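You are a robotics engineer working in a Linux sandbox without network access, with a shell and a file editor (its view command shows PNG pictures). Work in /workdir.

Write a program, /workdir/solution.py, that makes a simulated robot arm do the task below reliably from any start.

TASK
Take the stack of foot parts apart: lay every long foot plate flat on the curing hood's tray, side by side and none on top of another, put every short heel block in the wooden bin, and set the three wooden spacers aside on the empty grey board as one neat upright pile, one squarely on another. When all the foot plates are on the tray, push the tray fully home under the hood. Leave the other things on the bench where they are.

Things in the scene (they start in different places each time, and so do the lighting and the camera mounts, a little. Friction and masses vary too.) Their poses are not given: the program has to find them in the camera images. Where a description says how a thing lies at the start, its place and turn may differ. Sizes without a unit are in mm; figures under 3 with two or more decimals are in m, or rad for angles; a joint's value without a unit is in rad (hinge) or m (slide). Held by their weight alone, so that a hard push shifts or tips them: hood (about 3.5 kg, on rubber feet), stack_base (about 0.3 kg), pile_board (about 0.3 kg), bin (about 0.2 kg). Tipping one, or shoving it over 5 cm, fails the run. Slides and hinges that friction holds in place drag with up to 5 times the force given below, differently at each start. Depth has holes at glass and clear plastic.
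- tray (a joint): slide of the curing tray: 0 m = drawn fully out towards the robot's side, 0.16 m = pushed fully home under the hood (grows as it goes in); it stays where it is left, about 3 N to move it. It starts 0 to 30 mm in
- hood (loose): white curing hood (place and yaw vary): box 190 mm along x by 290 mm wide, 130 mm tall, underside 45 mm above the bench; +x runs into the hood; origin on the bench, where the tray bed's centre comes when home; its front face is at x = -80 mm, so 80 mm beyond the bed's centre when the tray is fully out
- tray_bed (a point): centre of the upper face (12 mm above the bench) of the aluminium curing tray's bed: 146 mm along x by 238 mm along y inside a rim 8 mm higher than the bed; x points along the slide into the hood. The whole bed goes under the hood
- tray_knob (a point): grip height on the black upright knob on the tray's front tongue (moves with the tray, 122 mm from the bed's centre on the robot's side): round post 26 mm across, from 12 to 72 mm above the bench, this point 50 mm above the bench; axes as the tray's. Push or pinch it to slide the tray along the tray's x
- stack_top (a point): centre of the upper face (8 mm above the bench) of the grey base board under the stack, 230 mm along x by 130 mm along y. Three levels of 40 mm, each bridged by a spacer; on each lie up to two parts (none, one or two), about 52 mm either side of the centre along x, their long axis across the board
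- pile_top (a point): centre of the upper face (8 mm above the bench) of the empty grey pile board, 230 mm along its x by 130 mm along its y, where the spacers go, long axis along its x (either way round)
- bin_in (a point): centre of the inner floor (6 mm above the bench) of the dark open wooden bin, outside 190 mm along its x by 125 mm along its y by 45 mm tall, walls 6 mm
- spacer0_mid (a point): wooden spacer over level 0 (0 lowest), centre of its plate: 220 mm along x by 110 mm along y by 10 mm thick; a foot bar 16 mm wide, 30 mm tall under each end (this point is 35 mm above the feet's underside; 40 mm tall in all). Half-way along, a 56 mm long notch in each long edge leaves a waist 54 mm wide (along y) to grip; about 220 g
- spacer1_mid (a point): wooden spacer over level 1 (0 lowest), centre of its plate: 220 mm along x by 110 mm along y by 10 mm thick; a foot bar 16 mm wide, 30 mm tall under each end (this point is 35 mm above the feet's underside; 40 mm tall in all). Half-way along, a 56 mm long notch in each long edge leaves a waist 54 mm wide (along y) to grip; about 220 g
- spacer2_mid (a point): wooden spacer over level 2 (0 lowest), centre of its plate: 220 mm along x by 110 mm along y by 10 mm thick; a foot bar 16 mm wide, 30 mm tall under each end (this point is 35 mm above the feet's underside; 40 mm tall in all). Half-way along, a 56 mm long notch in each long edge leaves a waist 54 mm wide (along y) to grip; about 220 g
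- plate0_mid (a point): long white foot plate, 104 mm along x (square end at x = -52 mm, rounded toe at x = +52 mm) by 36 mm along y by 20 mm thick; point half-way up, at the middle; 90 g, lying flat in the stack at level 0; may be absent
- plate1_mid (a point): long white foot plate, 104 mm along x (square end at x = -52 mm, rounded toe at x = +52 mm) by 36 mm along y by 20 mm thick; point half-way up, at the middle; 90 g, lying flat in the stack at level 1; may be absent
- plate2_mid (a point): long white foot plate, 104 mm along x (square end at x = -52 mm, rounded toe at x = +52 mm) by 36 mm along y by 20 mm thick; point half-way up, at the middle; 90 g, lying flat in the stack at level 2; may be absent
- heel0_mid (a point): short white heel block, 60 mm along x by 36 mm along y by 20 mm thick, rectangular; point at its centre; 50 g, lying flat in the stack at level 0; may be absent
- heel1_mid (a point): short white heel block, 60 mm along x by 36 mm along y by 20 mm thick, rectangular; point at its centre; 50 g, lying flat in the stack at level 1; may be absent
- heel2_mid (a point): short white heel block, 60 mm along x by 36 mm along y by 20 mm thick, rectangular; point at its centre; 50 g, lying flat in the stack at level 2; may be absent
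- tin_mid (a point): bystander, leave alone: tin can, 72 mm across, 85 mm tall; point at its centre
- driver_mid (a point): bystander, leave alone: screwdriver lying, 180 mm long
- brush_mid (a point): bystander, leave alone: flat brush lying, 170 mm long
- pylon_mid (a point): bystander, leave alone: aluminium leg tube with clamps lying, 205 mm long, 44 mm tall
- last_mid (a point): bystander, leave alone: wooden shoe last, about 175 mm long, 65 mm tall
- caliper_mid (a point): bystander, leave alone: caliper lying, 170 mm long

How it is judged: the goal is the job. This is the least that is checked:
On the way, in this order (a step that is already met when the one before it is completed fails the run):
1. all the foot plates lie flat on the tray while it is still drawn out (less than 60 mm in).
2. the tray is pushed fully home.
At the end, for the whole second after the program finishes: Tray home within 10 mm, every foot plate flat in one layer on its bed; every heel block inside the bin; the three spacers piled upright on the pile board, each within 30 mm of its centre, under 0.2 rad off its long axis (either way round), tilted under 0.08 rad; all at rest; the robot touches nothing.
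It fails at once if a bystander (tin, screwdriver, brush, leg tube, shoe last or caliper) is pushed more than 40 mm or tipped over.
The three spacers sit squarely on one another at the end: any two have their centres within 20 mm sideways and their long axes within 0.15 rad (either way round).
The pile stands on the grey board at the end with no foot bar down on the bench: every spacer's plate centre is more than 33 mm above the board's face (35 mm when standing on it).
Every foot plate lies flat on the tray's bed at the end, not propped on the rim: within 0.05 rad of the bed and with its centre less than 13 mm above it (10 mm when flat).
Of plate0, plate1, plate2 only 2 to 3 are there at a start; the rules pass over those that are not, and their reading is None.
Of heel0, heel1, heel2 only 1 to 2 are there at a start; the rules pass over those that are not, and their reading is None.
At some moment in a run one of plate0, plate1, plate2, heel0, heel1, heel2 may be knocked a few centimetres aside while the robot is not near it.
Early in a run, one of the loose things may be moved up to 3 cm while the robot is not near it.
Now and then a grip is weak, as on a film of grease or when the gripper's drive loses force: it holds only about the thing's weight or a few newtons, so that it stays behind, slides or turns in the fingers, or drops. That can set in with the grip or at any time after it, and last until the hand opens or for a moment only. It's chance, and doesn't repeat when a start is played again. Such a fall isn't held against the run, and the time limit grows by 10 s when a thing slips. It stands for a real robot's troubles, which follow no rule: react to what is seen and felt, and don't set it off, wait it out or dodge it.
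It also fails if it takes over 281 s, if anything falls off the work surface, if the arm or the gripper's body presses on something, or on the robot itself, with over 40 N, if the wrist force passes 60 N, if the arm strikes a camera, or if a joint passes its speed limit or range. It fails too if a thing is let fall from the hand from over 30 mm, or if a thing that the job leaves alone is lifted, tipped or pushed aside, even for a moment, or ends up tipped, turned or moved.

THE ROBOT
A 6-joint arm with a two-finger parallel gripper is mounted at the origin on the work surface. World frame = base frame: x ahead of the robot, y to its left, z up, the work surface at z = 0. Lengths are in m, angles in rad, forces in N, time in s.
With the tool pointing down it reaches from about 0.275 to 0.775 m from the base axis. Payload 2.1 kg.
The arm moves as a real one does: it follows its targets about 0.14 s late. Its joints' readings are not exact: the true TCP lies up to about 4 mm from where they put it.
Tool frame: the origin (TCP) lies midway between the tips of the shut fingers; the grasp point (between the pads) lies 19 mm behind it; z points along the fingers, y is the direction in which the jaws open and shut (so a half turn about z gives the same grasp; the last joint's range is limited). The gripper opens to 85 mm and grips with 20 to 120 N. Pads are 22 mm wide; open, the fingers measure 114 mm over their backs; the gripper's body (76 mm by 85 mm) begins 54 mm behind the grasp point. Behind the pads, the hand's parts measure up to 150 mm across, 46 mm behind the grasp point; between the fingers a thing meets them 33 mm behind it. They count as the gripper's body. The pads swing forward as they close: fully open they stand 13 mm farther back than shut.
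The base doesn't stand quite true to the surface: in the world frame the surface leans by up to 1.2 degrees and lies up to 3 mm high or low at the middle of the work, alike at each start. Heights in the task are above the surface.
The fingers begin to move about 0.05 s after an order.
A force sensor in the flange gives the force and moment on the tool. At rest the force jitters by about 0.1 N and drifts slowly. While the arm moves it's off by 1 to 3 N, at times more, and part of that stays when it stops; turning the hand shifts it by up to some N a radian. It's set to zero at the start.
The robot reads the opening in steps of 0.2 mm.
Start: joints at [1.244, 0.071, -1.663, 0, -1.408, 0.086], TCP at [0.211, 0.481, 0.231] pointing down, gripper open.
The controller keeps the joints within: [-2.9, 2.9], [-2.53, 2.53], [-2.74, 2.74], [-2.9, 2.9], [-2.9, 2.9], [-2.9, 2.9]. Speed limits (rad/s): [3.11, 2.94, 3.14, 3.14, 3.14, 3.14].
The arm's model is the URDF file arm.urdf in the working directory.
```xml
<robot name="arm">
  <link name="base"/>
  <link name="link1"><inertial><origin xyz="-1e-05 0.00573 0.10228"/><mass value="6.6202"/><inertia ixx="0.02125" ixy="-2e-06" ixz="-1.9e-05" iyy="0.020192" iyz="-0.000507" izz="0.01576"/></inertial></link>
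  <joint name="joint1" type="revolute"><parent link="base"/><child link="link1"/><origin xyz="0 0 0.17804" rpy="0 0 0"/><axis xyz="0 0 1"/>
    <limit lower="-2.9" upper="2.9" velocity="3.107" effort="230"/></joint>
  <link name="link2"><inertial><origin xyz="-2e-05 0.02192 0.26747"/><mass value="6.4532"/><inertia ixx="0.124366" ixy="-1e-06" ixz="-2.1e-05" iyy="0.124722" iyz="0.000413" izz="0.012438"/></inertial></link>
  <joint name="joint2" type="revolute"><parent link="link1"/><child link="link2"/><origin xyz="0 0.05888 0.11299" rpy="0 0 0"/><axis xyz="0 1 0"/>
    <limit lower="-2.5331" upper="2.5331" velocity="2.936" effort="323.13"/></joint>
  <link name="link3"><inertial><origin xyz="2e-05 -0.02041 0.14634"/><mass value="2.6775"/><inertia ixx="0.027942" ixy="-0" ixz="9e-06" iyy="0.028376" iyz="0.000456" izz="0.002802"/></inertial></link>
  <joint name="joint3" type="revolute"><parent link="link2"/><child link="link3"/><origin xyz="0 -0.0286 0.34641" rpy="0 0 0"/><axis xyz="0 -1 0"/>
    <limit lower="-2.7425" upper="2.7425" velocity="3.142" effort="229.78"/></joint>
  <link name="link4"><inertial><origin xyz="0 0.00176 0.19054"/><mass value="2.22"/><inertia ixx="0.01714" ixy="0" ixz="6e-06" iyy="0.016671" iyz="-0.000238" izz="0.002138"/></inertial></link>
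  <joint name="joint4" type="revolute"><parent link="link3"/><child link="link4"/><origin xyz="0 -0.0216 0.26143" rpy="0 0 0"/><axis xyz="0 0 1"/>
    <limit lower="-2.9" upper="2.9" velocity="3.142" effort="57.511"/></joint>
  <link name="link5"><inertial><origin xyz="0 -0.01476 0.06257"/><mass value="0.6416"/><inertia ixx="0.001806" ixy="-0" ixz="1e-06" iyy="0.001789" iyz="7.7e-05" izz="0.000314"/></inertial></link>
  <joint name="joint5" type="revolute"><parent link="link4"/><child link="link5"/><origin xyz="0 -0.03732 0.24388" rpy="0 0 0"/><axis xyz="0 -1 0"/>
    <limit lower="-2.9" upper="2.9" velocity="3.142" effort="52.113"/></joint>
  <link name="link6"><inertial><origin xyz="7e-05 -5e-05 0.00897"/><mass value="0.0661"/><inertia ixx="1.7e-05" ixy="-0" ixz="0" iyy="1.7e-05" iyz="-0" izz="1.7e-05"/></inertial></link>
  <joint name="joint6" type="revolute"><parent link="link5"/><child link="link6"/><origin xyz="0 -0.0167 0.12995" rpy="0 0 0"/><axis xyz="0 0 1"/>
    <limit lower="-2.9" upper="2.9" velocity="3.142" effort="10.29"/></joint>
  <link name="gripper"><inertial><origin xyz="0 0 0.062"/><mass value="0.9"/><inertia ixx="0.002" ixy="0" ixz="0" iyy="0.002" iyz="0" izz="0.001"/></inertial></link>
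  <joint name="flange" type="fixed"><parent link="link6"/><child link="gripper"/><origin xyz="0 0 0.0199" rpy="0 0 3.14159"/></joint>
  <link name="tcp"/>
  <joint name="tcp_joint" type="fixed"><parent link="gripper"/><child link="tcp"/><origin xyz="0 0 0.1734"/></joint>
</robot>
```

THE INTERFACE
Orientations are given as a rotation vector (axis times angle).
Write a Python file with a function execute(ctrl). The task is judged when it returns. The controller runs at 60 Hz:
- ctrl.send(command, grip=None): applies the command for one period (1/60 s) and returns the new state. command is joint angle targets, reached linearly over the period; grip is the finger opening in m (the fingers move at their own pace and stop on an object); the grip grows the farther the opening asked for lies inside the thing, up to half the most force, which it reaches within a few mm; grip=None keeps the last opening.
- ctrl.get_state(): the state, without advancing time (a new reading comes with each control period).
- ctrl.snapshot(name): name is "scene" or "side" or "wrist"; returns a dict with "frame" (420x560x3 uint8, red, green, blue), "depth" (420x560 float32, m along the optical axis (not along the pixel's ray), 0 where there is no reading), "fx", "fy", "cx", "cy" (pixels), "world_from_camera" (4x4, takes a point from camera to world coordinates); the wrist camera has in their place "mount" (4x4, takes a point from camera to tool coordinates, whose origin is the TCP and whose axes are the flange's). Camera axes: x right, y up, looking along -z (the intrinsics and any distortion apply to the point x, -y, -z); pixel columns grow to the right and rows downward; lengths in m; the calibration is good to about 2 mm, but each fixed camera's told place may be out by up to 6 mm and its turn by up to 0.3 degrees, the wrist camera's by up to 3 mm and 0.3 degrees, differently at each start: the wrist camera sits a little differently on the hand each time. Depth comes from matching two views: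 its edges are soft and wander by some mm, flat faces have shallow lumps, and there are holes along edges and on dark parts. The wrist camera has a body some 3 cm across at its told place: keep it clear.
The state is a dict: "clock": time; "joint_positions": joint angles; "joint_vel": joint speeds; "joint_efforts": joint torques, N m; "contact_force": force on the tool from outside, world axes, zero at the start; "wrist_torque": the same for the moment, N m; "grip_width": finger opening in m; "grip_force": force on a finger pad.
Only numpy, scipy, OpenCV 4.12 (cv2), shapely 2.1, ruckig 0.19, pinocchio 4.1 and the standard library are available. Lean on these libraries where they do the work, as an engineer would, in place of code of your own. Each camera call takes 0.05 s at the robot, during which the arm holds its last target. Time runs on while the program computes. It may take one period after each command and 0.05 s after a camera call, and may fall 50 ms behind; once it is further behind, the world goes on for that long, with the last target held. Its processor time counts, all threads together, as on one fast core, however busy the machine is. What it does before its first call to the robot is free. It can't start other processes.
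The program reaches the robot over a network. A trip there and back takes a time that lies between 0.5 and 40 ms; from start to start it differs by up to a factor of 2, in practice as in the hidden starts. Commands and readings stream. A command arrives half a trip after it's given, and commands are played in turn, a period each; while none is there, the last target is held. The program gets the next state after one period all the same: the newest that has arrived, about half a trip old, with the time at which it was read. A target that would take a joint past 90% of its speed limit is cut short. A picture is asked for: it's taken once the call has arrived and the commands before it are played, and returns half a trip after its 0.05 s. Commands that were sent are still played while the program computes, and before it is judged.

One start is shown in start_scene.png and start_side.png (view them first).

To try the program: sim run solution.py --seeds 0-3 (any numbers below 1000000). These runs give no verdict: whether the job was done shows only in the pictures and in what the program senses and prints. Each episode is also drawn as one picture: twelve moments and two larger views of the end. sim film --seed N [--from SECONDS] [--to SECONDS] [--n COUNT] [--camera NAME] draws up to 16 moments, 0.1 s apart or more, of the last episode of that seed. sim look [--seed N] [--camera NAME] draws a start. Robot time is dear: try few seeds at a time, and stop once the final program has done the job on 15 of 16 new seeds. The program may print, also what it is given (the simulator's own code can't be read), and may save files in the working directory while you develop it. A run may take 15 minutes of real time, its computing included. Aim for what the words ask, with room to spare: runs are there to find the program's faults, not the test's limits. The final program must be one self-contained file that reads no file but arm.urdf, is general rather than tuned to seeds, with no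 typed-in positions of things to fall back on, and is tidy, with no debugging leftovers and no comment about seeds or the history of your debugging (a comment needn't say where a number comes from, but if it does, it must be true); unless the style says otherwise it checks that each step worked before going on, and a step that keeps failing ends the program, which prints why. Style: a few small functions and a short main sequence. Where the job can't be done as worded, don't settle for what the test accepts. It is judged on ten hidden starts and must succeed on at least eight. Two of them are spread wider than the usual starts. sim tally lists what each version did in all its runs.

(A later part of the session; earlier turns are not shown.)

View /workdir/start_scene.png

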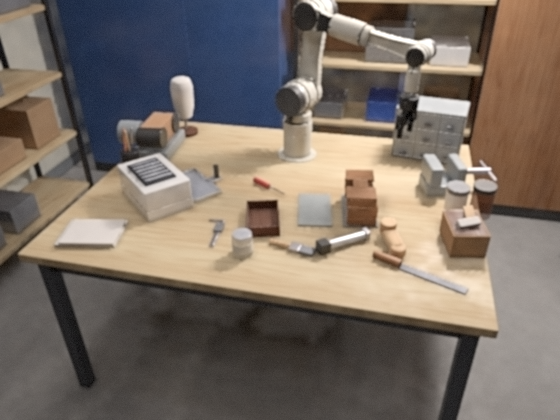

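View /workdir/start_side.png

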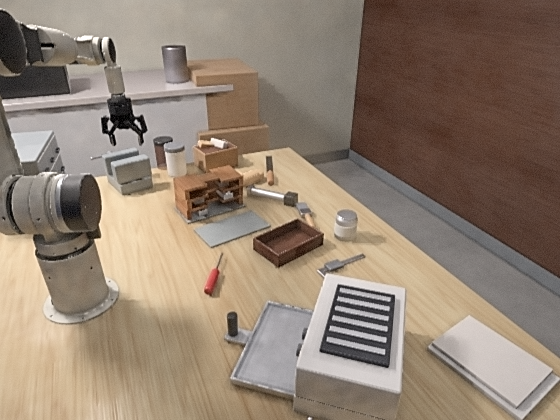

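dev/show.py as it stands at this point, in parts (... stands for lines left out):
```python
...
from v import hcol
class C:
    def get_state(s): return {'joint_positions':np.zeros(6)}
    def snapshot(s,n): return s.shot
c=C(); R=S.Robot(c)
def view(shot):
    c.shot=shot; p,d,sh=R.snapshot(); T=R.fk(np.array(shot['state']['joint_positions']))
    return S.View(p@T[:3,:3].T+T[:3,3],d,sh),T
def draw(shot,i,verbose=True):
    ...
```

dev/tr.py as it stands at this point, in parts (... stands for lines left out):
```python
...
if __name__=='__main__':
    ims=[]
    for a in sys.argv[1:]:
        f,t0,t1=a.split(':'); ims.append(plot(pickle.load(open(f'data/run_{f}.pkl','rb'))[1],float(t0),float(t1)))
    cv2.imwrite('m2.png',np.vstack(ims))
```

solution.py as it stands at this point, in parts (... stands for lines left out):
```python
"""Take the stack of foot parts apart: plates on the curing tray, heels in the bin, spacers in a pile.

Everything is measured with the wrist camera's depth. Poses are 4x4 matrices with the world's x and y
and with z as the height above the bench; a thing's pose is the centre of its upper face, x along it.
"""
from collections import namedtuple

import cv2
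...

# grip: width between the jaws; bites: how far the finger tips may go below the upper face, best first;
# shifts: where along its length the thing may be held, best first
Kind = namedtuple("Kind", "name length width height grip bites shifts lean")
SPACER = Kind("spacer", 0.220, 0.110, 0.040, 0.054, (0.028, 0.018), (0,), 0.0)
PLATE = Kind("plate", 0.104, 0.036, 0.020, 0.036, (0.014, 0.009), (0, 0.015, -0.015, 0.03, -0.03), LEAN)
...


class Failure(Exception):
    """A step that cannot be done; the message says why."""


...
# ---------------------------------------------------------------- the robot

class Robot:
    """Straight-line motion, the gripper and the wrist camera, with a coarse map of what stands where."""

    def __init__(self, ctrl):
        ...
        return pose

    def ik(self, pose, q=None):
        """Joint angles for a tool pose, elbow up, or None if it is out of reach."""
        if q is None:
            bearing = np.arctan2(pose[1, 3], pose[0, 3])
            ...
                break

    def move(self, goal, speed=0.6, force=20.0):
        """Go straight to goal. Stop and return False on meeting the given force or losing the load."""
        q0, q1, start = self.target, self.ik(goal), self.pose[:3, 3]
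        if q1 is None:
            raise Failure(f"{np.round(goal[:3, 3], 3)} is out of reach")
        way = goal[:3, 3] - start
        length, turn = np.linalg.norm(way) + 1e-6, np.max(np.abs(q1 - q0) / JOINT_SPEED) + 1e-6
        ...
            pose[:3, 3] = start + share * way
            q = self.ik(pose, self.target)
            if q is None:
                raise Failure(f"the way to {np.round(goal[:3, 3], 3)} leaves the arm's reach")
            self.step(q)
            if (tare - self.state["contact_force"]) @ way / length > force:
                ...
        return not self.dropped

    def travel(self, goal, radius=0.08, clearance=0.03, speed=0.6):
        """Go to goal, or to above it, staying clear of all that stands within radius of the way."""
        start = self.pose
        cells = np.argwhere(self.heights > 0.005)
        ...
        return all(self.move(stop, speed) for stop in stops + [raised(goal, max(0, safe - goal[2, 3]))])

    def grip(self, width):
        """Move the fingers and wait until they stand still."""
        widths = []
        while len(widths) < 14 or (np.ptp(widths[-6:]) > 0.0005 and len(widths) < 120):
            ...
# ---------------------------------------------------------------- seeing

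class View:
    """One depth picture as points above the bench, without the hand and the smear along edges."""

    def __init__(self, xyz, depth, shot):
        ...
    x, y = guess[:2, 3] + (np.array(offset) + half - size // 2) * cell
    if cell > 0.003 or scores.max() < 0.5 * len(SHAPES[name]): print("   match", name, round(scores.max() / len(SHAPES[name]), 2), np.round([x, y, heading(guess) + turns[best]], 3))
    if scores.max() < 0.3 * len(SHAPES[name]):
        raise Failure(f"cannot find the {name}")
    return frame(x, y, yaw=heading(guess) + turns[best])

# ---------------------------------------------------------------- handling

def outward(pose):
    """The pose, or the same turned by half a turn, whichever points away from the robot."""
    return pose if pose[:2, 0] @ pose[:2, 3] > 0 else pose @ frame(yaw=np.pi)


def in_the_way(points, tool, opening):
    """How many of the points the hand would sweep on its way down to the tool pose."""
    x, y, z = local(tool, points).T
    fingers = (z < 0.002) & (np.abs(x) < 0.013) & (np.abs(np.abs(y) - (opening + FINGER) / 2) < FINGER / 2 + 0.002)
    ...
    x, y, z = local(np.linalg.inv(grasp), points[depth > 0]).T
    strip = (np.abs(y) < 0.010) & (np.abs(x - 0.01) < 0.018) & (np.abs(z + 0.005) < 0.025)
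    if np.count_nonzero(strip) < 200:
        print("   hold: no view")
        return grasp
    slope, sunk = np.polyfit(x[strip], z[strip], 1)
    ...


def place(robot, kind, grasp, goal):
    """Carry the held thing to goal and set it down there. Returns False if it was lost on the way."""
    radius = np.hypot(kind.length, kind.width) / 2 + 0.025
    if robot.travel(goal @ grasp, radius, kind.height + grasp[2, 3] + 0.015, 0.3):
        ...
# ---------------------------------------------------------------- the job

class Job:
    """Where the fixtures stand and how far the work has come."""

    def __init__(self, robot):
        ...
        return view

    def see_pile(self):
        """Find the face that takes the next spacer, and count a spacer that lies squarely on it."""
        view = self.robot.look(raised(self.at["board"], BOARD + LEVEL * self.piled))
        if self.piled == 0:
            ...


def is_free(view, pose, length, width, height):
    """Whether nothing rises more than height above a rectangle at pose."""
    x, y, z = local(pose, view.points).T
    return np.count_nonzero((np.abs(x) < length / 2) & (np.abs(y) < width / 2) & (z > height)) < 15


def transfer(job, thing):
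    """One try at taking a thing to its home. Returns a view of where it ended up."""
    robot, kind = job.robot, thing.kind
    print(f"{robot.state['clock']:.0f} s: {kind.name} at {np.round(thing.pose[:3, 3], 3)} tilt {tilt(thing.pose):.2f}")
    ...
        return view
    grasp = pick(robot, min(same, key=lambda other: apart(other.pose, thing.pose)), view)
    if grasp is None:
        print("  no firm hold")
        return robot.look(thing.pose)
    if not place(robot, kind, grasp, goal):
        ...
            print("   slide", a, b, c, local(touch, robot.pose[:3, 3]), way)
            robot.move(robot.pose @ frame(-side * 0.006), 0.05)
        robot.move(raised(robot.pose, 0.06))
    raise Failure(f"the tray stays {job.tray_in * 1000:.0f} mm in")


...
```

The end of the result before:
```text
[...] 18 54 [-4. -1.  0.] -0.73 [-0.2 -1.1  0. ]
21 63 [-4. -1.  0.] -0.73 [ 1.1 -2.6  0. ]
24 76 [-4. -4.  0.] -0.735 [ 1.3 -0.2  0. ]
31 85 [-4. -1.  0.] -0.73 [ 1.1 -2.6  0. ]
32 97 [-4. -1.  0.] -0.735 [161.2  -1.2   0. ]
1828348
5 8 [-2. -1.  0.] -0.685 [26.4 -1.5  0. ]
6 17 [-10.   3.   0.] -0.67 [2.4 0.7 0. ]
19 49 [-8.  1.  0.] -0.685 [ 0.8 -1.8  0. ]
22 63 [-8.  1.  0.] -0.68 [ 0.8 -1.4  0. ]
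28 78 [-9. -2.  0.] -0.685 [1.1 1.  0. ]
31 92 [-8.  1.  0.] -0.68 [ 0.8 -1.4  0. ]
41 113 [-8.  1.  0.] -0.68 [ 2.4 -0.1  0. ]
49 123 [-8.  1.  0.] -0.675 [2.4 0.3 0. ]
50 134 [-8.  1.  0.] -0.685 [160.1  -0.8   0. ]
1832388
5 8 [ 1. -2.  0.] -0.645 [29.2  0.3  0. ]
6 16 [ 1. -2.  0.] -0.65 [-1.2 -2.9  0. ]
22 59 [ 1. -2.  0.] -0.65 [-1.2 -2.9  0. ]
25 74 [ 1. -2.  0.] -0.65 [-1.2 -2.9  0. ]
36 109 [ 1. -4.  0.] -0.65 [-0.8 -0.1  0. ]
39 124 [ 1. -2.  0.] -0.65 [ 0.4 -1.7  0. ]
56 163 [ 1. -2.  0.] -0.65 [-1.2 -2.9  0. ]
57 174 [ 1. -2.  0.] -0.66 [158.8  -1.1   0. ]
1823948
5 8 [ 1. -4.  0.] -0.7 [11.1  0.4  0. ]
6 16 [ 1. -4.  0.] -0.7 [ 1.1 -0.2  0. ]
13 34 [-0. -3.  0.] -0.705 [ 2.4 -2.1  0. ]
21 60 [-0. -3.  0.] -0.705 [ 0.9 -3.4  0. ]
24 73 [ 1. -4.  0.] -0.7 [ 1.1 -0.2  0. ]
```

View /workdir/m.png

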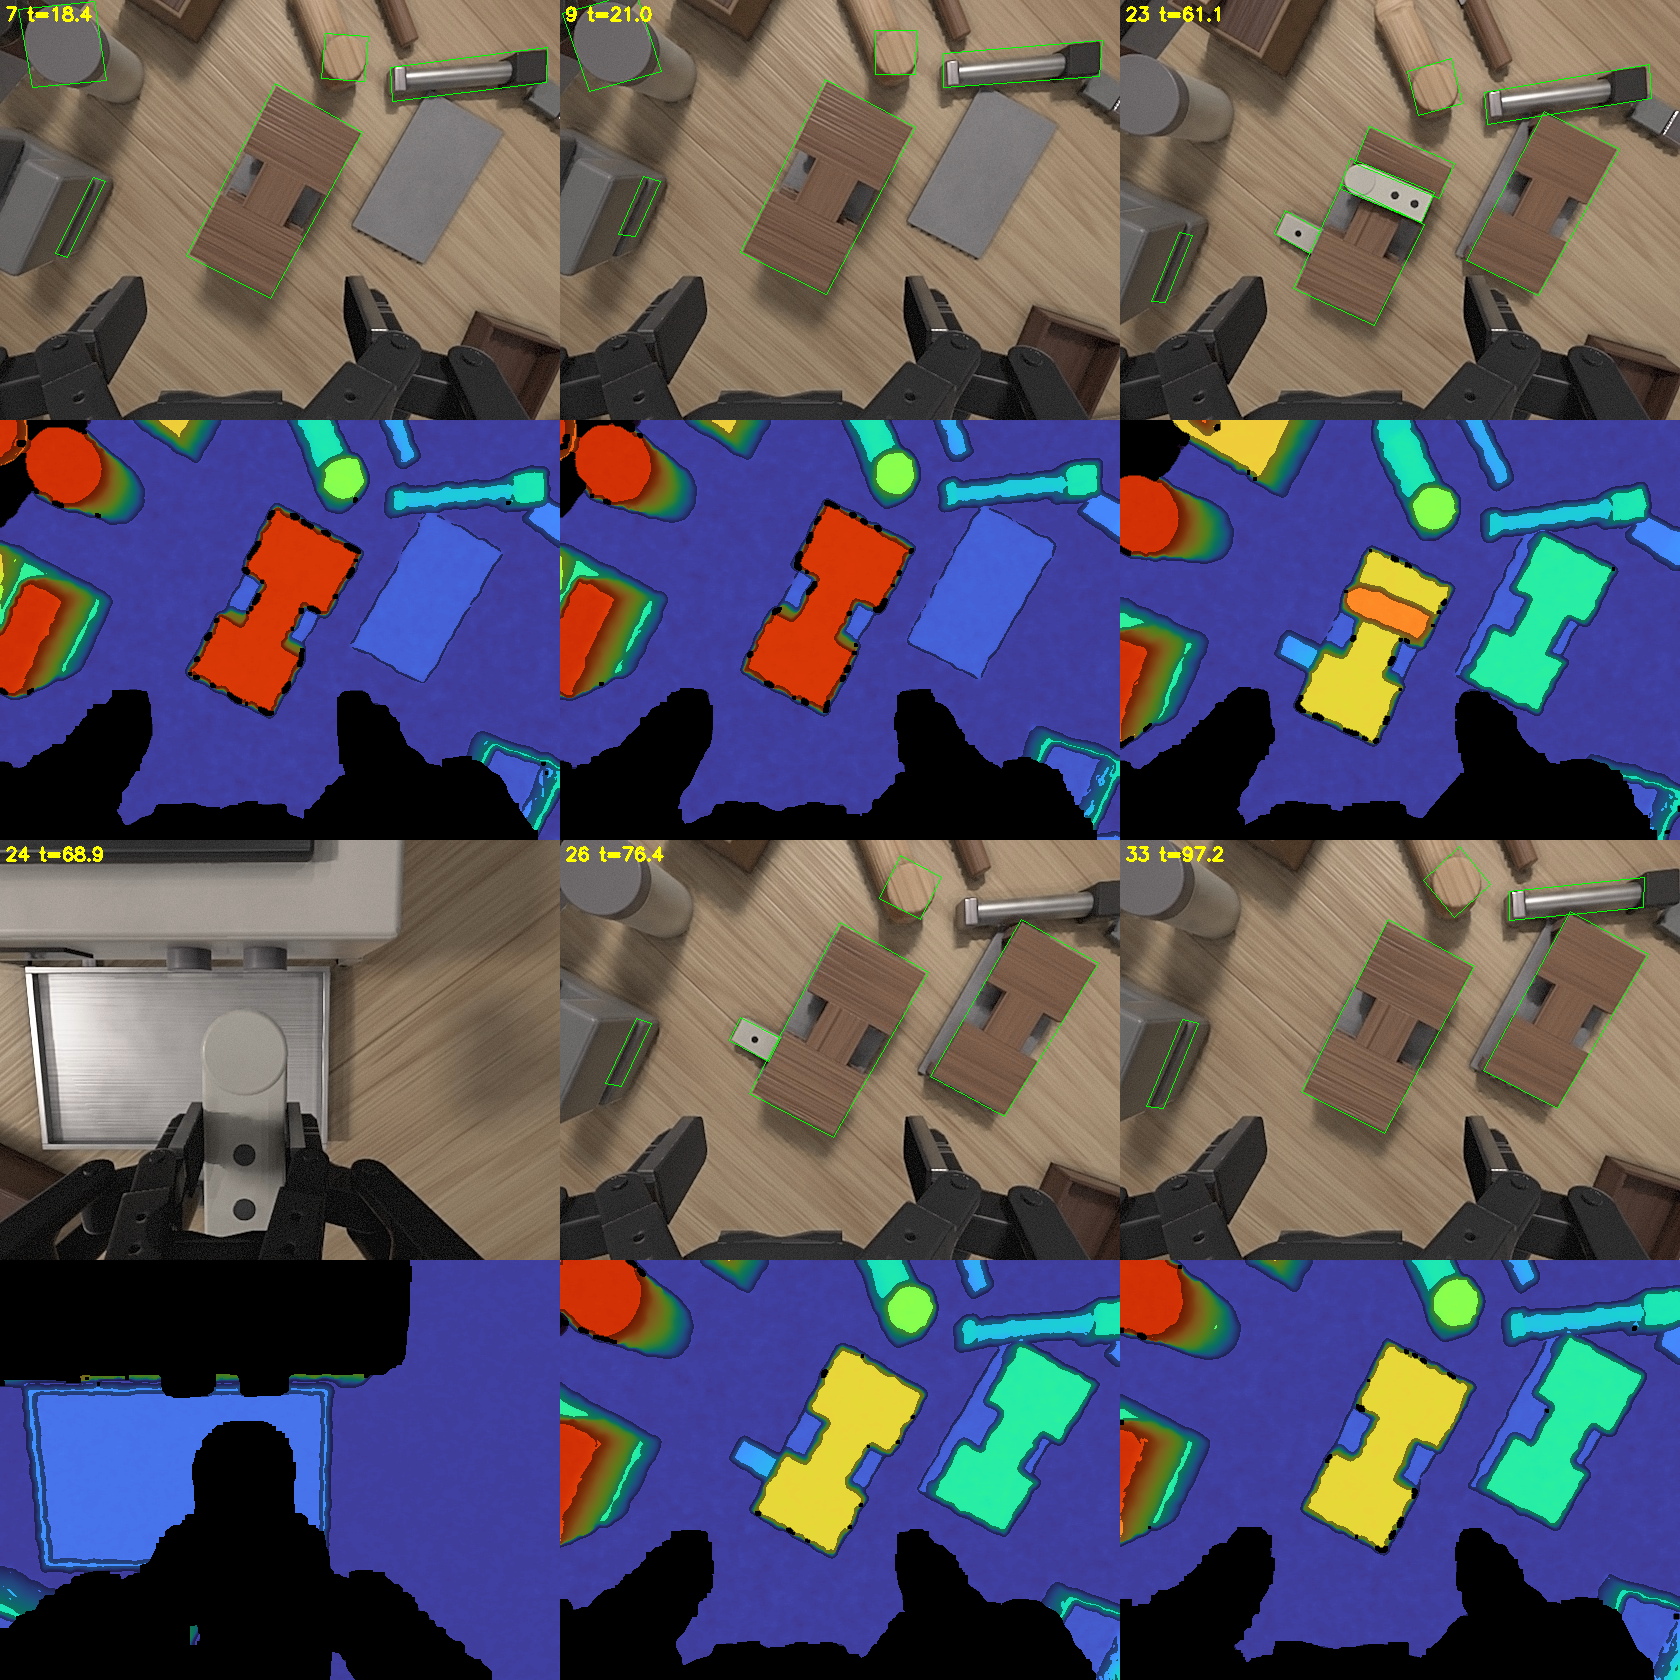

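```bash
cd /workdir; cat > solution.py <<'E'
"""Take the stack of foot parts apart: plates on the curing tray, heels in the bin, spacers in a pile.

Everything is measured with the wrist camera, anew before and after each move. Poses are 4x4 matrices
with the world's x and y, and with z as the height above the bench. A thing's pose is the centre of
its upper face, with x along its length.
"""
from collections import Counter, namedtuple
from itertools import chain

import cv2
import numpy as np
import pinocchio as pin
import ruckig
import shapely
from scipy.spatial.transform import Rotation
from shapely.geometry import LineString, Point, box

PERIOD = 1 / 60
TRIES = 5
JOINT_RANGE = np.array([2.9, 2.53, 2.74, 2.9, 2.9, 2.9]) - 0.06
JOINT_SPEED = np.array([1.3, 1.3, 1.3, 1.8, 1.8, 2.2])
OPEN, FINGER = 0.085, 0.0145                      # widest opening, thickness of a finger
BOARD, BED, BIN_FLOOR, LEVEL = 0.008, 0.012, 0.006, 0.040
KNOB_TO_BED, TRAVEL = 0.122, 0.160
CELL, EXTENT = 0.01, 1.2                          # grid of the obstacle map
STRAY_POINTS = 15                                 # so few depth points are noise, not an obstacle

# A thing as it lies. grip: width between the jaws; bites: how far the finger tips go below the upper
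# face and shifts: where along it they hold, both best first; lean: keeps the camera off the hood.
Kind = namedtuple("Kind", "name length width height grip bites shifts lean")
SPACER = Kind("spacer", 0.220, 0.110, 0.040, 0.054, (0.028, 0.017), (0, 0.012, -0.012), 0.0)
PLATE = Kind("plate", 0.104, 0.036, 0.020, 0.036, (0.014, 0.009), (0, 0.015, -0.015, 0.03, -0.03), 0.2)
HEEL = Kind("heel", 0.060, 0.036, 0.020, 0.036, (0.014, 0.009), (0, 0.015, -0.015), 0.2)
PLATE_ON_EDGE = PLATE._replace(length=0.098, width=0.020, height=0.036, grip=0.020)
HEEL_ON_EDGE = HEEL._replace(width=0.020, height=0.036, grip=0.020)
HEEL_ON_END = HEEL._replace(length=0.036, width=0.020, height=0.060, grip=0.020, shifts=(0,))
KINDS = (PLATE, HEEL, PLATE_ON_EDGE, HEEL_ON_EDGE, HEEL_ON_END, SPACER)
Thing = namedtuple("Thing", "kind pose")


def rect(length, width):
    return box(-length / 2, -width / 2, length / 2, width / 2)


def around(shape, width=0.012):
    return shape.buffer(width, join_style="mitre") - shape


# What the fixtures look like from above: (region, least height, greatest height).
WAISTED = rect(0.220, 0.110) - (rect(0.056, 0.110) - rect(0.056, 0.054))
HOOD_FRONT = box(-0.080, -0.145, -0.020, 0.145)
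KNOB = Point(0, 0).buffer(0.013)
SHAPES = {
    "stack": [(WAISTED, 0.118, 0.138), (around(WAISTED), -1, 0.118)],
    "board": [(rect(0.230, 0.130), 0.004, 0.012), (around(rect(0.230, 0.130)), -1, 0.004)],
    "bin": [(around(rect(0.178, 0.113), 0.006), 0.030, 0.052), (rect(0.168, 0.103), 0.003, 0.030),
            (around(rect(0.194, 0.129)), -1, 0.030)],
    "hood": [(HOOD_FRONT, 0.118, 0.150), (around(HOOD_FRONT) & box(-1, -1, -0.020, 1), -1, 0.118)],
    "knob": [(KNOB, 0.055, 0.082), (around(KNOB), -1, 0.055)],
}


class Failure(Exception):
    """A step that cannot be done; the message says why."""


# ---------------------------------------------------------------- geometry

def frame(x=0.0, y=0.0, z=0.0, yaw=0.0, pitch=0.0, roll=0.0):
    pose = np.eye(4)
    pose[:3, :3] = Rotation.from_euler("ZYX", [yaw, pitch, roll]).as_matrix()
    pose[:3, 3] = x, y, z
    return pose


def hand(x, y, z, lean=0.0):
    """Tool pose with the fingers down and the camera on the +x side, leaning away from that side."""
    return frame(x, y, z, pitch=-lean, roll=np.pi)


def raised(pose, dz):
    return frame(z=dz) @ pose


def outward(pose):
    """The pose, or the same turned by half a turn, whichever points away from the robot."""
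    return pose if pose[:2, 0] @ pose[:2, 3] > 0 else pose @ frame(yaw=np.pi)


def heading(pose):
    return np.arctan2(pose[1, 0], pose[0, 0])


def tilt(pose):
    return np.arccos(min(1.0, abs(pose[2, 2])))


def apart(a, b):
    return np.linalg.norm(a[:2, 3] - b[:2, 3])


def local(pose, points):
    return (points - pose[:3, 3]) @ pose[:3, :3]


def over(pose, length, width, points):
    """The points above or below a rectangle at pose, in its coordinates."""
    points = local(pose, points)
    return points[(np.abs(points[:, 0]) < length / 2) & (np.abs(points[:, 1]) < width / 2)]


# ---------------------------------------------------------------- the robot

class Robot:
    """Straight-line motion, the gripper and the wrist camera, with a coarse map of what stands where."""

    def __init__(self, ctrl):
        self.model = pin.buildModelFromUrdf("arm.urdf")
        self.data = self.model.createData()
        self.tcp = self.model.getFrameId("tcp")
        self.bench = np.zeros(3)                  # the bench's plane: z = a x + b y + c
        self.heights = np.zeros((round(2 * EXTENT / CELL),) * 2)
        self.held_width = None
        self.ctrl = ctrl
        self.mount = np.array(ctrl.snapshot("wrist")["mount"])
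        self.state = ctrl.get_state()
        self.target = np.array(self.state["joint_positions"])

    def fk(self, q):
        pin.framesForwardKinematics(self.model, self.data, np.array(q))
        pose = self.data.oMf[self.tcp].homogeneous.copy()
        pose[2, 3] -= self.bench @ [*pose[:2, 3], 1]
        return pose

    def ik(self, pose, q=None):
        """Joint angles for a tool pose, elbow up, or None if it is out of reach."""
        if q is None:
            bearing = np.arctan2(pose[1, 3], pose[0, 3])
            q = np.array([bearing, 0.3, -1.7, 0, -1.1, (bearing - heading(pose) + np.pi) % (2 * np.pi) - np.pi])
        for _ in range(40):
            now = self.fk(q)
            error = np.r_[pose[:3, 3] - now[:3, 3], pin.log3(pose[:3, :3] @ now[:3, :3].T)]
            if np.linalg.norm(error) < 1e-5:
                return q if np.all(np.abs(q) < JOINT_RANGE) else None
            jacobian = pin.computeFrameJacobian(self.model, self.data, q, self.tcp, pin.LOCAL_WORLD_ALIGNED)
            q = q + np.clip(np.linalg.solve(jacobian, error), -0.3, 0.3)
        return None

    @property
    def pose(self):
        return self.fk(self.target)

    @property
    def dropped(self):
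        return self.held_width is not None and self.state["grip_width"] < self.held_width - 0.006

    def step(self, grip=None):
        self.state = self.ctrl.send(self.target, grip)

    def move(self, goal, speed=0.6, force=20.0):
        """Go straight to goal. Stop and return False on meeting the given force or losing the load."""
        q0, q1, start = self.target, self.ik(goal), self.pose[:3, 3]
        if q1 is None:
            raise Failure(f"{np.round(goal[:3, 3], 3)} is out of reach")
        way = goal[:3, 3] - start
        length, turn = np.linalg.norm(way) + 1e-4, np.max(np.abs(q1 - q0) / JOINT_SPEED) + 1e-4
        plan, profile = ruckig.InputParameter(1), ruckig.Trajectory(1)
        plan.target_position = [1.0]
        plan.max_velocity = [min(speed / length, 1 / turn)]
        plan.max_acceleration = [min((1.0 if self.held_width else 1.8) / length, 3 / turn)]
        plan.max_jerk = [8 * plan.max_acceleration[0]]
        ruckig.Ruckig(1).calculate(plan, profile)
        tare = np.array(self.state["contact_force"])
        for tick in range(1, int(profile.duration / PERIOD) + 40):
            share = profile.at_time(min(tick * PERIOD, profile.duration))[0][0]
            pose = self.fk(q0 + share * (q1 - q0))
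            pose[:3, 3] = start + share * way
            self.target = self.ik(pose, self.target)
            if self.target is None:
                raise Failure(f"the way to {np.round(goal[:3, 3], 3)} leaves the arm's reach")
            self.step()
            if self.dropped:
                return False
            if (tare - self.state["contact_force"]) @ way / length > force:
                self.target = np.array(self.state["joint_positions"])
                self.move(frame(*(-0.001 * way / length)) @ self.pose, force=np.inf)
                return False
            if tick * PERIOD > profile.duration + 0.1 and np.abs(self.state["joint_vel"]).max() < 0.01:
                break
        return True

    def travel(self, goal, radius=0.08, clearance=0.03, speed=0.6):
        """Go to goal, or to above it, staying clear of all that stands within radius of the way."""
        start = self.pose
        cells = np.argwhere(self.heights > 0.005)
        lane = LineString([start[:2, 3], goal[:2, 3]]).buffer(radius)
        inside = shapely.contains_xy(lane, (cells + 0.5) * CELL - EXTENT)
        safe = self.heights[tuple(cells[inside].T)].max(initial=0) + clearance
        stops = [raised(start, safe - start[2, 3])] if start[2, 3] < safe else []
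        return all(self.move(stop, speed) for stop in stops + [raised(goal, max(0, safe - goal[2, 3]))])

    def grip(self, width):
        """Move the fingers and wait until they stand still."""
        widths = []
        while len(widths) < 14 or (np.ptp(widths[-6:]) > 0.0005 and len(widths) < 120):
            self.step(width)
            widths.append(self.state["grip_width"])

    def let_go(self, opening):
        self.held_width = None
        self.grip(opening)
        self.move(self.pose @ frame(z=-0.045))

    def snapshot(self):
        """The wrist camera's points in tool coordinates, their depth, and the picture itself."""
        shot = self.ctrl.snapshot("wrist")
        depth = cv2.medianBlur(shot["depth"], 5)
        row, column = np.indices(depth.shape)
        rays = np.dstack([(column - shot["cx"]) / shot["fx"], (shot["cy"] - row) / shot["fy"], -np.ones(depth.shape)])
        return (rays * depth[..., None]) @ self.mount[:3, :3].T + self.mount[:3, 3], depth, shot

    def look(self, spot):
        """Take the camera to straight above spot, bring the obstacle map up to date and return the view."""
        x, y, z = spot[:3, 3]
        eye = frame(yaw=np.arctan2(y, x)) @ hand(np.clip(np.hypot(x, y), 0.38, 0.78), 0, z + 0.42, lean=0.14)
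        self.step(OPEN)
        if not self.travel(eye @ frame(*-self.mount[:3, 3])):
            raise Failure("the hand ran into something")
        points, depth, shot = self.snapshot()
        pose = self.fk(self.state["joint_positions"])
        view = View(points @ pose[:3, :3].T + pose[:3, 3], depth, shot)
        cells = ((view.points[:, :2] + EXTENT) / CELL).astype(int)
        seen_from_above = np.linalg.norm(view.points[:, :2] - eye[:2, 3], axis=1) < 0.15
        self.heights[tuple(cells[seen_from_above].T)] = 0
        np.maximum.at(self.heights, tuple(cells.T), view.points[:, 2])
        return view


# ---------------------------------------------------------------- seeing

def fit_bench(points):
    """Coefficients of z = a x + b y + c for the lowest large plane among the points."""
    low = points[np.abs(points[:, 2]) < 0.025][::15]
    rows = np.c_[low[:, :2], np.ones(len(low))]
    keep = np.ones(len(low), bool)
    for margin in (0.004, 0.002, 0.001, 0.001, 0.001, 0.002, 0.002, 0.002):
        plane = np.linalg.lstsq(rows[keep], low[keep, 2], rcond=None)[0]
        error = low[:, 2] - rows @ plane
        keep = (error < margin) & (error > -0.01)
    return plane


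class View:
    """One depth picture as points above the bench, without the hand and the smear along edges."""

    def __init__(self, xyz, depth, shot):
        near = cv2.dilate(((depth > 0) & (depth < 0.2)).astype(np.uint8), np.ones((13, 13)))
        void = cv2.dilate((depth == 0).astype(np.uint8), np.ones((3, 3)))
        self.valid = (near + void == 0) & (np.abs(xyz[..., :2]).max(axis=2) < EXTENT)
        self.border = np.pad(near[1:-1, 1:-1] > 0, 1, constant_values=True)
        self.bench = fit_bench(xyz[self.valid])
        xyz[..., 2] -= xyz[..., :2] @ self.bench[:2] + self.bench[2]
        self.slope = np.hypot(*np.gradient(cv2.blur(xyz[..., 2], (3, 3)))) * shot["fx"] / np.maximum(depth, 0.1)
        self.saturation = cv2.cvtColor(shot["frame"], cv2.COLOR_RGB2HSV)[..., 1] / 255
        self.xyz, self.points = xyz, xyz[self.valid & (self.slope < 5)]

    def faces(self):
        """Pose, length, width and colour saturation of each smooth raised face that is wholly in view."""
        smooth = self.valid & (self.slope < 0.9) & (self.xyz[..., 2] > 0.015)
        _, labels, stats, _ = cv2.connectedComponentsWithStats(smooth.astype(np.uint8), connectivity=4)
        for label in np.flatnonzero(stats[1:, cv2.CC_STAT_AREA] > 150) + 1:
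            core = labels == label
            whole = cv2.dilate(core.astype(np.uint8), np.ones((7, 7))) > 0
            if np.any(whole & self.border):
                continue
            normal = np.linalg.eigh(np.cov(self.xyz[core].T))[1][:, 0]
            plane = frame(*self.xyz[core].mean(axis=0))
            plane[:3, :3] = Rotation.align_vectors(normal * np.sign(normal[2]), [0, 0, 1])[0].as_matrix()
            points = local(plane, self.xyz[whole])
            middle, size, angle = cv2.minAreaRect(points[np.abs(points[:, 2]) < 0.005, :2].astype(np.float32))
            pose = plane @ frame(*middle, yaw=np.radians(angle + 90 * (size[1] > size[0])))
            yield pose, max(size), min(size), np.median(self.saturation[core])

    def things(self):
        """The white parts in view, then the spacers."""
        faces = list(self.faces())
        return [Thing(kind, pose) for kind in KINDS for pose, length, width, saturation in faces
                if abs(length - kind.length) < 0.011 and abs(width - kind.width) < 0.008
                and pose[2, 3] > kind.height - 0.003 and (kind is SPACER or saturation < 0.25)]

    def is_free(self, pose, length, width, height):
        """Whether nothing rises more than height above a rectangle at pose."""
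        return np.count_nonzero(over(pose, length, width, self.points)[:, 2] > height) < STRAY_POINTS

    def count(self, kind, floor, length, width, ceiling):
        """How many parts lie on a floor and below a ceiling, by volume, since they may touch each other."""
        points = over(floor, length, width, self.points)
        points = points[(points[:, 2] > 0.012) & (points[:, 2] < ceiling)]
        one_per_cell = np.unique(np.round(points[:, :2] / 0.002), axis=0, return_index=True)[1]
        amount = points[one_per_cell, 2].sum() * 0.002 ** 2 / (kind.length * kind.width * kind.height)
        print("   count", kind.name, round(amount, 2))
        return round(amount)


def match(points, name, guess, reach, turns, cell=0.002, unseen=0):
    """Best pose of a fixture within reach of guess. A cell votes 1 if its height fits, -1 if not."""
    half = int(0.18 / cell)
    size = 2 * (half + int(reach / cell)) + 1
    index = np.round((points[:, :2] - guess[:2, 3]) / cell).astype(int) + size // 2
    keep = np.all((index >= 0) & (index < size), axis=1)
    heights = np.full((size, size), np.nan)
    heights[tuple(index[keep].T)] = points[keep, 2]
    grid = (np.indices((2 * half + 1,) * 2) - half) * cell
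    scores = np.zeros((len(turns), size - 2 * half, size - 2 * half))
    for region, low, high in SHAPES[name]:
        votes = np.select([np.isnan(heights), (heights > low) & (heights <= high)], [unseen, 1], -1).astype(np.float32)
        mask = shapely.contains_xy(region, *grid).astype(np.float32)
        for score, turn in zip(scores, turns):
            spin = cv2.getRotationMatrix2D((half, half), np.degrees(heading(guess) + turn), 1)
            score += cv2.matchTemplate(votes, cv2.warpAffine(mask, spin, mask.shape), cv2.TM_CCORR) / mask.sum()
    if cell > 0.003 or scores.max() < 0.55 * len(SHAPES[name]): print("   match", name, round(scores.max() / len(SHAPES[name]), 2))
    if scores.max() < 0.3 * len(SHAPES[name]):
        raise Failure(f"cannot find the {name}")
    best, *offset = np.unravel_index(scores.argmax(), scores.shape)
    x, y = guess[:2, 3] + (np.array(offset) + half - size // 2) * cell
    return frame(x, y, yaw=heading(guess) + turns[best])


# ---------------------------------------------------------------- handling

def in_the_way(points, tool, opening):
    """How many of the points the hand would sweep on its way down to the tool pose."""
    x, y, z = local(tool, points).T
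    fingers = (z < 0.002) & (np.abs(x) < 0.013) & (np.abs(np.abs(y) - (opening + FINGER) / 2) < FINGER / 2 + 0.002)
    links = (z < -0.033) & (np.abs(x) < 0.022) & (np.abs(y) < opening / 2 + 0.035)
    body = (z < -0.055) & (np.abs(x) < 0.045) & (np.abs(y) < 0.080)
    camera = (z < -0.110) & (np.abs(x - 0.060) < 0.055) & (np.abs(y) < 0.050)
    return np.count_nonzero(fingers | links | body | camera)


def choose_grasp(robot, thing, view):
    """The thing's pose, the tool's pose relative to it and the opening for the best free grasp, or None."""
    kind, pose = thing.kind, outward(thing.pose)
    points = over(pose, 0.3, 0.3, view.points)
    sides = ((pose, points), (pose @ frame(yaw=np.pi), points * [-1, -1, 1]))
    for bite in kind.bites:
        for shift in kind.shifts:
            grasp = hand(shift, 0, -bite, kind.lean)
            for opening in (kind.grip + 0.024, kind.grip + 0.012):
                for side, near in sides:
                    if in_the_way(near, grasp, opening) < STRAY_POINTS and robot.ik(side @ grasp) is not None:
                        return side, grasp, opening
    return None


def pick(robot, kind, pose, grasp, opening):
    """Close the fingers on a thing. Returns whether they hold it firmly."""
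    above = pose @ raised(grasp, 0.008 - grasp[2, 3])
    robot.step(opening)
    if robot.travel(above) and robot.move(above, 0.3) and robot.move(pose @ grasp, 0.03, force=8):
        robot.grip(0)
        print("   gripped", round(robot.state["clock"], 1), round(robot.state["grip_width"], 4), round(robot.state["grip_force"]), np.round([*grasp[:3, 3], opening], 3))
        if abs(robot.state["grip_width"] - kind.grip) < 0.005 and robot.state["grip_force"] > 10:
            robot.held_width = robot.state["grip_width"]
            return True
    robot.let_go(opening)
    return False


def seen_grasp(robot, kind, grasp):
    """The grasp as the camera now sees it: a weakly held thing slides and turns between the pads."""
    points, depth, _ = robot.snapshot()
    between_pads = np.linalg.inv(grasp) @ frame(grasp[0, 3] + 0.008)
    strip = over(between_pads, 0.030, kind.grip / 2, points[depth > 0])
    x, _, z = strip[np.abs(strip[:, 2] + 0.005) < 0.025].T
    if len(x) < 200:
        print("   hold: no view")
        return grasp
    slope, height = np.polyfit(x + 0.008, z, 1)
    if abs(slope) < 0.1 and abs(height) < 0.004:
        return grasp
    print("   hold", len(x), round(slope, 3), round(height, 4))
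    return np.linalg.inv(frame(grasp[0, 3], 0, height, pitch=-np.arctan(slope)) @ frame(-grasp[0, 3])) @ grasp


def place(robot, kind, grasp, goal):
    """Carry the held thing to goal and set it down there. Returns False if it was lost on the way."""
    radius = np.hypot(kind.length, kind.width) / 2 + 0.025
    if robot.travel(goal @ grasp, radius, kind.height + grasp[2, 3] + 0.015, speed=0.3):
        grasp = seen_grasp(robot, kind, grasp)
        robot.move(raised(goal @ grasp, max(0.016, -grasp[2, 3])), 0.2, force=12)
    if not robot.dropped:
        if not robot.move(raised(goal @ grasp, 0.001), 0.02, force=4): print("   touched", round(robot.pose[2, 3] - (goal @ grasp)[2, 3], 4))
    kept = not robot.dropped
    if not kept: print("   dropped", round(robot.state["clock"], 1), np.round(robot.fk(robot.state["joint_positions"])[:3, 3], 3))
    robot.let_go(kind.grip + 0.012 if kept else 0)
    return kept


# ---------------------------------------------------------------- the job

class Job:
    """Where the fixtures stand and how far the work has come."""

    def __init__(self, robot):
        self.robot = robot
        self.arc = [frame(yaw=bearing) @ frame(0.56, 0, 0.12) for bearing in np.linspace(0.9, -0.9, 5)]
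        views = [robot.look(spot) for spot in self.arc]
        below = np.array([[*spot[:2, 3], 1] for spot in self.arc])
        robot.bench = np.linalg.lstsq(below, [view.bench @ row for view, row in zip(views, below)], rcond=None)[0]
        points = np.vstack([view.points for view in views])
        self.at = {name: match(points, name, self.arc[2], 0.65, np.arange(-np.pi / 2, np.pi / 2, 0.08), 0.005)
                   for name in ("stack", "board", "bin", "hood")}
        print({k: np.round([*v[:2, 3], heading(v)], 2).tolist() for k, v in self.at.items()})
        self.at_first = points[::4]
        self.done = Counter()                     # how many of each kind were last seen at home
        self.stacked = set()                      # kind and level of each part met in the stack
        self.pile = self.knob = self.bed = self.tray_in = None

    def refine(self, name, points, unseen=0):
        self.at[name] = outward(match(points, name, self.at[name], 0.045, np.arange(-0.25, 0.251, 0.01), unseen=unseen))
        return self.at[name]

    def see_tray(self):
        view = self.robot.look(self.at["hood"] @ frame(-TRAVEL, 0, 0.04))
        hood = self.refine("hood", view.points)
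        self.knob = match(view.points, "knob", hood @ frame(-KNOB_TO_BED - TRAVEL / 2), 0.1, [0])
        self.bed = self.knob @ frame(KNOB_TO_BED, 0, BED)
        self.tray_in = TRAVEL + local(hood, self.bed[:3, 3])[0]
        self.done["plate"] = view.count(PLATE, self.bed, 0.146, 0.238, PLATE.height + 0.003)
        return view

    def see_bin(self):
        view = self.robot.look(self.at["bin"])
        floor = raised(self.refine("bin", view.points), BIN_FLOOR)
        self.done["heel"] = view.count(HEEL, floor, 0.168, 0.103, HEEL.length + 0.005)
        return view

    def see_pile(self):
        """Find the face that takes the next spacer, and count a spacer that lies squarely on it."""
        piled = self.done["spacer"]
        view = self.robot.look(raised(self.at["board"], BOARD + LEVEL * (piled + 1)))
        if not piled:
            covered = not view.is_free(self.at["board"], 0.05, 0.05, LEVEL)
            self.pile = raised(self.refine("board", view.points[view.points[:, 2] < 2 * BOARD], covered), BOARD)
        for pose in (thing.pose for thing in view.things() if thing.kind is SPACER):
            off, rise = apart(pose, self.pile), pose[2, 3] - self.pile[2, 3]
            square = abs(np.sin(heading(pose) - heading(self.pile))) < 0.06 and tilt(pose) < 0.025
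            on_top = square and abs(rise - LEVEL) < 0.004 and off < (0.008 if piled else 0.014)
            if off < 0.1: print("   pile", np.round(local(self.pile, pose[:3, 3]), 4), round(np.sin(heading(pose) - heading(self.pile)), 3), round(tilt(pose), 3))
            if on_top or (abs(rise) < 0.006 and off < 0.06):
                self.done["spacer"] += int(on_top)
                self.pile = outward(frame(*pose[:3, 3], yaw=heading(pose)))
        return view

    def see_home(self, kind):
        return {"spacer": self.see_pile, "plate": self.see_tray, "heel": self.see_bin}[kind.name]()

    def is_home(self, thing):
        kind, pose = thing
        if kind is SPACER:
            return self.done["spacer"] > 0 and apart(pose, self.pile) < 0.05 and pose[2, 3] < self.pile[2, 3] + 0.01
        if kind.name == "heel":
            return np.all(np.abs(local(self.at["bin"], pose[:3, 3])) < [0.085, 0.052, kind.height + 0.03])
        flat = kind is PLATE and tilt(pose) < 0.055
        return flat and np.all(np.abs(local(raised(self.bed, PLATE.height), pose[:3, 3])) < [0.07, 0.11, 0.003])

    def is_bystander(self, thing):
        """The parts start hidden in the stack, so a face that lay open at the start is not one of them."""
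        heights = over(thing.pose, 0.03, 0.014, self.at_first)[:, 2]
        return thing.kind is not SPACER and np.count_nonzero(np.abs(heights) < 0.004) > len(heights) / 2

    def to_do(self, view):
        """The things in view that have yet to be moved and that nothing lies on, each with a free grasp."""
        for thing in view.things():
            kind, pose = thing
            if self.is_home(thing) or self.is_bystander(thing):
                continue
            if view.is_free(pose, kind.length - 0.02, kind.width - 0.012, 0.008):
                if grasp := choose_grasp(self.robot, thing, view):
                    yield thing, grasp
                else: print("   blocked", kind, np.round(pose[:3, 3], 3))

    def room_for(self, thing, view):
        """Pose in which to set a thing down, given a view of its home, or None if there is no room."""
        kind = thing.kind
        if kind is SPACER:
            free = apart(thing.pose, self.pile) < 0.15 or view.is_free(self.pile, kind.length, kind.width, 0.012)
            return raised(self.pile, LEVEL) if free else None
        if kind.name == "plate":
            spots = [self.bed @ frame(-0.008, y) for y in (-0.068, 0, 0.068, *np.arange(-0.095, 0.096, 0.005))]
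        else:
            spots = [self.at["bin"] @ frame(x, y, BIN_FLOOR) for y in (0, 0.03, -0.03) for x in (-0.04, 0.04, 0)]
        # Without room for the fingers beside it, a part is let go with them just above its neighbours.
        for beside, drop in ((FINGER + 0.010, 0), (0.003, 0.016)):
            for spot in spots:
                if view.is_free(spot, kind.length + 0.006, PLATE.width + 2 * beside, 0.013):
                    spot = raised(spot, drop)
                    return toppling(spot, view) if kind is PLATE_ON_EDGE else raised(spot, kind.height)
        return None


def toppling(spot, view):
    """Pose for a plate held by its edge, rolled so far that it falls flat on spot when let go."""
    poses = [spot @ frame(0, side * PLATE.width / 2, 0.004, roll=side * 0.7)
             @ frame(0, side * PLATE.height / 2, PLATE.width) for side in (1, -1)]
    return min(poses, key=lambda pose: in_the_way(view.points, pose @ hand(0, 0, -PLATE.bites[0], PLATE.lean), 0.032))


def transfer(job, thing):
    """One try at taking a thing to its home. Returns a view of where it ended up."""
    robot, kind = job.robot, thing.kind
    print(f"{robot.state['clock']:.0f} s: {kind.name} at {np.round(thing.pose[:3, 3], 3)} tilt {tilt(thing.pose):.2f} w {kind.width}")
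    x, y, z = local(job.at["stack"], thing.pose[:3, 3])
    if abs(x) < 0.09 and abs(y) < 0.05 and kind is not SPACER:
        job.stacked.add((kind.name, int(z / LEVEL)))
    view = job.see_home(kind)
    goal = job.room_for(thing, view)
    if goal is None:
        print("  no room for it")
        return view
    view = robot.look(thing.pose)
    found = [grasp for other, grasp in job.to_do(view) if other.kind is kind and apart(other.pose, thing.pose) < 0.08]
    if not found:
        print("  not there any more")
        return view
    pose, grasp, opening = found[0]
    if not pick(robot, kind, pose, grasp, opening):
        print("  no firm hold")
        return robot.look(pose)
    if not place(robot, kind, grasp, goal):
        print("  it slipped from the fingers")
        return robot.look(frame(*robot.pose[:2, 3], 0.1))
    return job.see_home(kind)


def next_thing(job, last_views):
    """Something left to move: in the last view, else on the stack, else anywhere within reach."""
    spots = [raised(job.at["stack"], BOARD + LEVEL * (3 - job.done["spacer"])), *job.arc]
    for view in chain(last_views, map(job.robot.look, spots)):
        for thing, _ in job.to_do(view):
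            return thing
    return None


def clear_stack(job):
    """Move things until nothing is left to move, then check that all of them are at home."""
    views, tries = [], Counter()
    while thing := next_thing(job, views):
        tries[job.done.total()] += 1
        if tries[job.done.total()] > TRIES:
            raise Failure(f"the {thing.kind.name} is still not at home after {TRIES} tries")
        views = [transfer(job, thing)]
    job.see_tray()
    missing = (Counter(name for name, _ in job.stacked) | Counter(spacer=3, plate=2, heel=1)) - job.done
    if missing:
        raise Failure(f"not at home, and not to be seen or grasped: {dict(missing)}")


def press_knob(job, way, to_stop):
    """Move the tray by way with the shut fingers on its knob, and on to its end stop if asked."""
    robot, side = job.robot, np.sign(way)
    touch = job.knob @ hand(-side * 0.024, 0, 0.045)
    start = touch @ frame(-side * 0.010)
    robot.step(0)
    if robot.travel(start) and robot.move(start, 0.15, force=8):
        # Pressing slightly downwards keeps the fingers' friction from lifting the hood off its feet.
        if robot.move(touch @ frame(side * 0.005, 0, 0.002), 0.015, force=22) and abs(way) > 0.006:
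            robot.move(touch @ frame(way, 0, 0.007), min(0.05, abs(way)), force=22)
        if to_stop:
            robot.move(robot.pose @ frame(side * 0.016), 0.008, force=5)
        print("   slide", np.round(local(touch, robot.pose[:3, 3]), 4), round(way, 4))
        robot.move(robot.pose @ frame(-side * 0.008), 0.05)
    robot.move(raised(robot.pose, 0.06))


def slide_tray(job, home):
    """Push the tray home, or draw it out so that the dials on the hood leave room for the plates."""
    for _ in range(TRIES):
        print("   tray in", round(job.tray_in, 4), np.round(job.at["hood"][:2, 3], 3))
        left = TRAVEL - job.tray_in if home else job.tray_in
        if left < (0.005 if home else 0.010):
            return
        press_knob(job, left - 0.009 if home else 0.003 - left, to_stop=home)
        job.see_tray()
    raise Failure(f"the tray stays {job.tray_in * 1000:.0f} mm in")


def execute(ctrl):
    try:
        job = Job(Robot(ctrl))
        job.see_tray()
        slide_tray(job, home=False)
        clear_stack(job)
        slide_tray(job, home=True)
        print("done")
    except Failure as failure:
        print("stopped:", failure)
E
python3 - <<'E'
s=open('dev/show.py').read()
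s=s.replace("    def snapshot(s,n): return s.shot\n","    shot={'mount':np.eye(4)}\n    def snapshot(s,n): return s.shot\n").replace("c.shot=shot;","c.shot=shot; R.mount=shot['mount'];")
open('dev/show.py','w').write(s)
E
python3 - <<'E'
import sys; sys.path[:0]=['.','dev']
from show import *
for f,g,e,idx in (('1832388',(.615,.265,.27),8,(11,12,15,19)),('1828348',(.435,.36,.43),8,(11,12,15)),('1827482',(.5,.285,.27),9,(16,)),('1823948',(.46,-.07,.19),8,(11,26))):
    shots,log=load(f'data/run_{f}.pkl'); tn=np.arange(-.25,.251,.01)
    b=S.match(view(shots[e])[0].points,'board',S.frame(g[0],g[1],0,g[2]),.045,tn)
    for i in idx:
        v=view(shots[i])[0]
        for sh in ((0,0),(.02,.02)):
            m=S.match(v.points[v.points[:,2]<.016],'board',b@S.frame(*sh),.045,tn,unseen=1)
            print(f,i,np.round(S.local(b,m[:3,3])*1e3),round(S.heading(m)-S.heading(b),3))
E
```

```text
1832388 11 [ 4. -1.  0.] 0.0
1832388 11 [ 6. -1.  0.] 0.0
1832388 12 [ 2. -1.  0.] 0.0
1832388 12 [ 4. -0.  0.] 0.0
1832388 15 [-27.  -1.   0.] 0.0
1832388 15 [-25.  -0.   0.] 0.0
1832388 19 [ 4. -1.  0.] 0.0
1832388 19 [-1. -1.  0.] 0.01
1828348 11 [4. 0. 0.] 0.01
1828348 11 [ 1. -0.  0.] 0.01
1828348 12 [4. 0. 0.] 0.01
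1828348 12 [3. 1. 0.] 0.01
1828348 15 [0. 0. 0.] 0.0
1828348 15 [ 1. -0.  0.] 0.0
1827482 16 [0. 0. 0.] -0.01
1827482 16 [2. 0. 0.] 0.0
1823948 11 [ 4. -1.  0.] 0.01
1823948 11 [ 2. -1.  0.] 0.01
1823948 26 [ 4. -1.  0.] 0.0
1823948 26 [ 2. -1.  0.] 0.0
```

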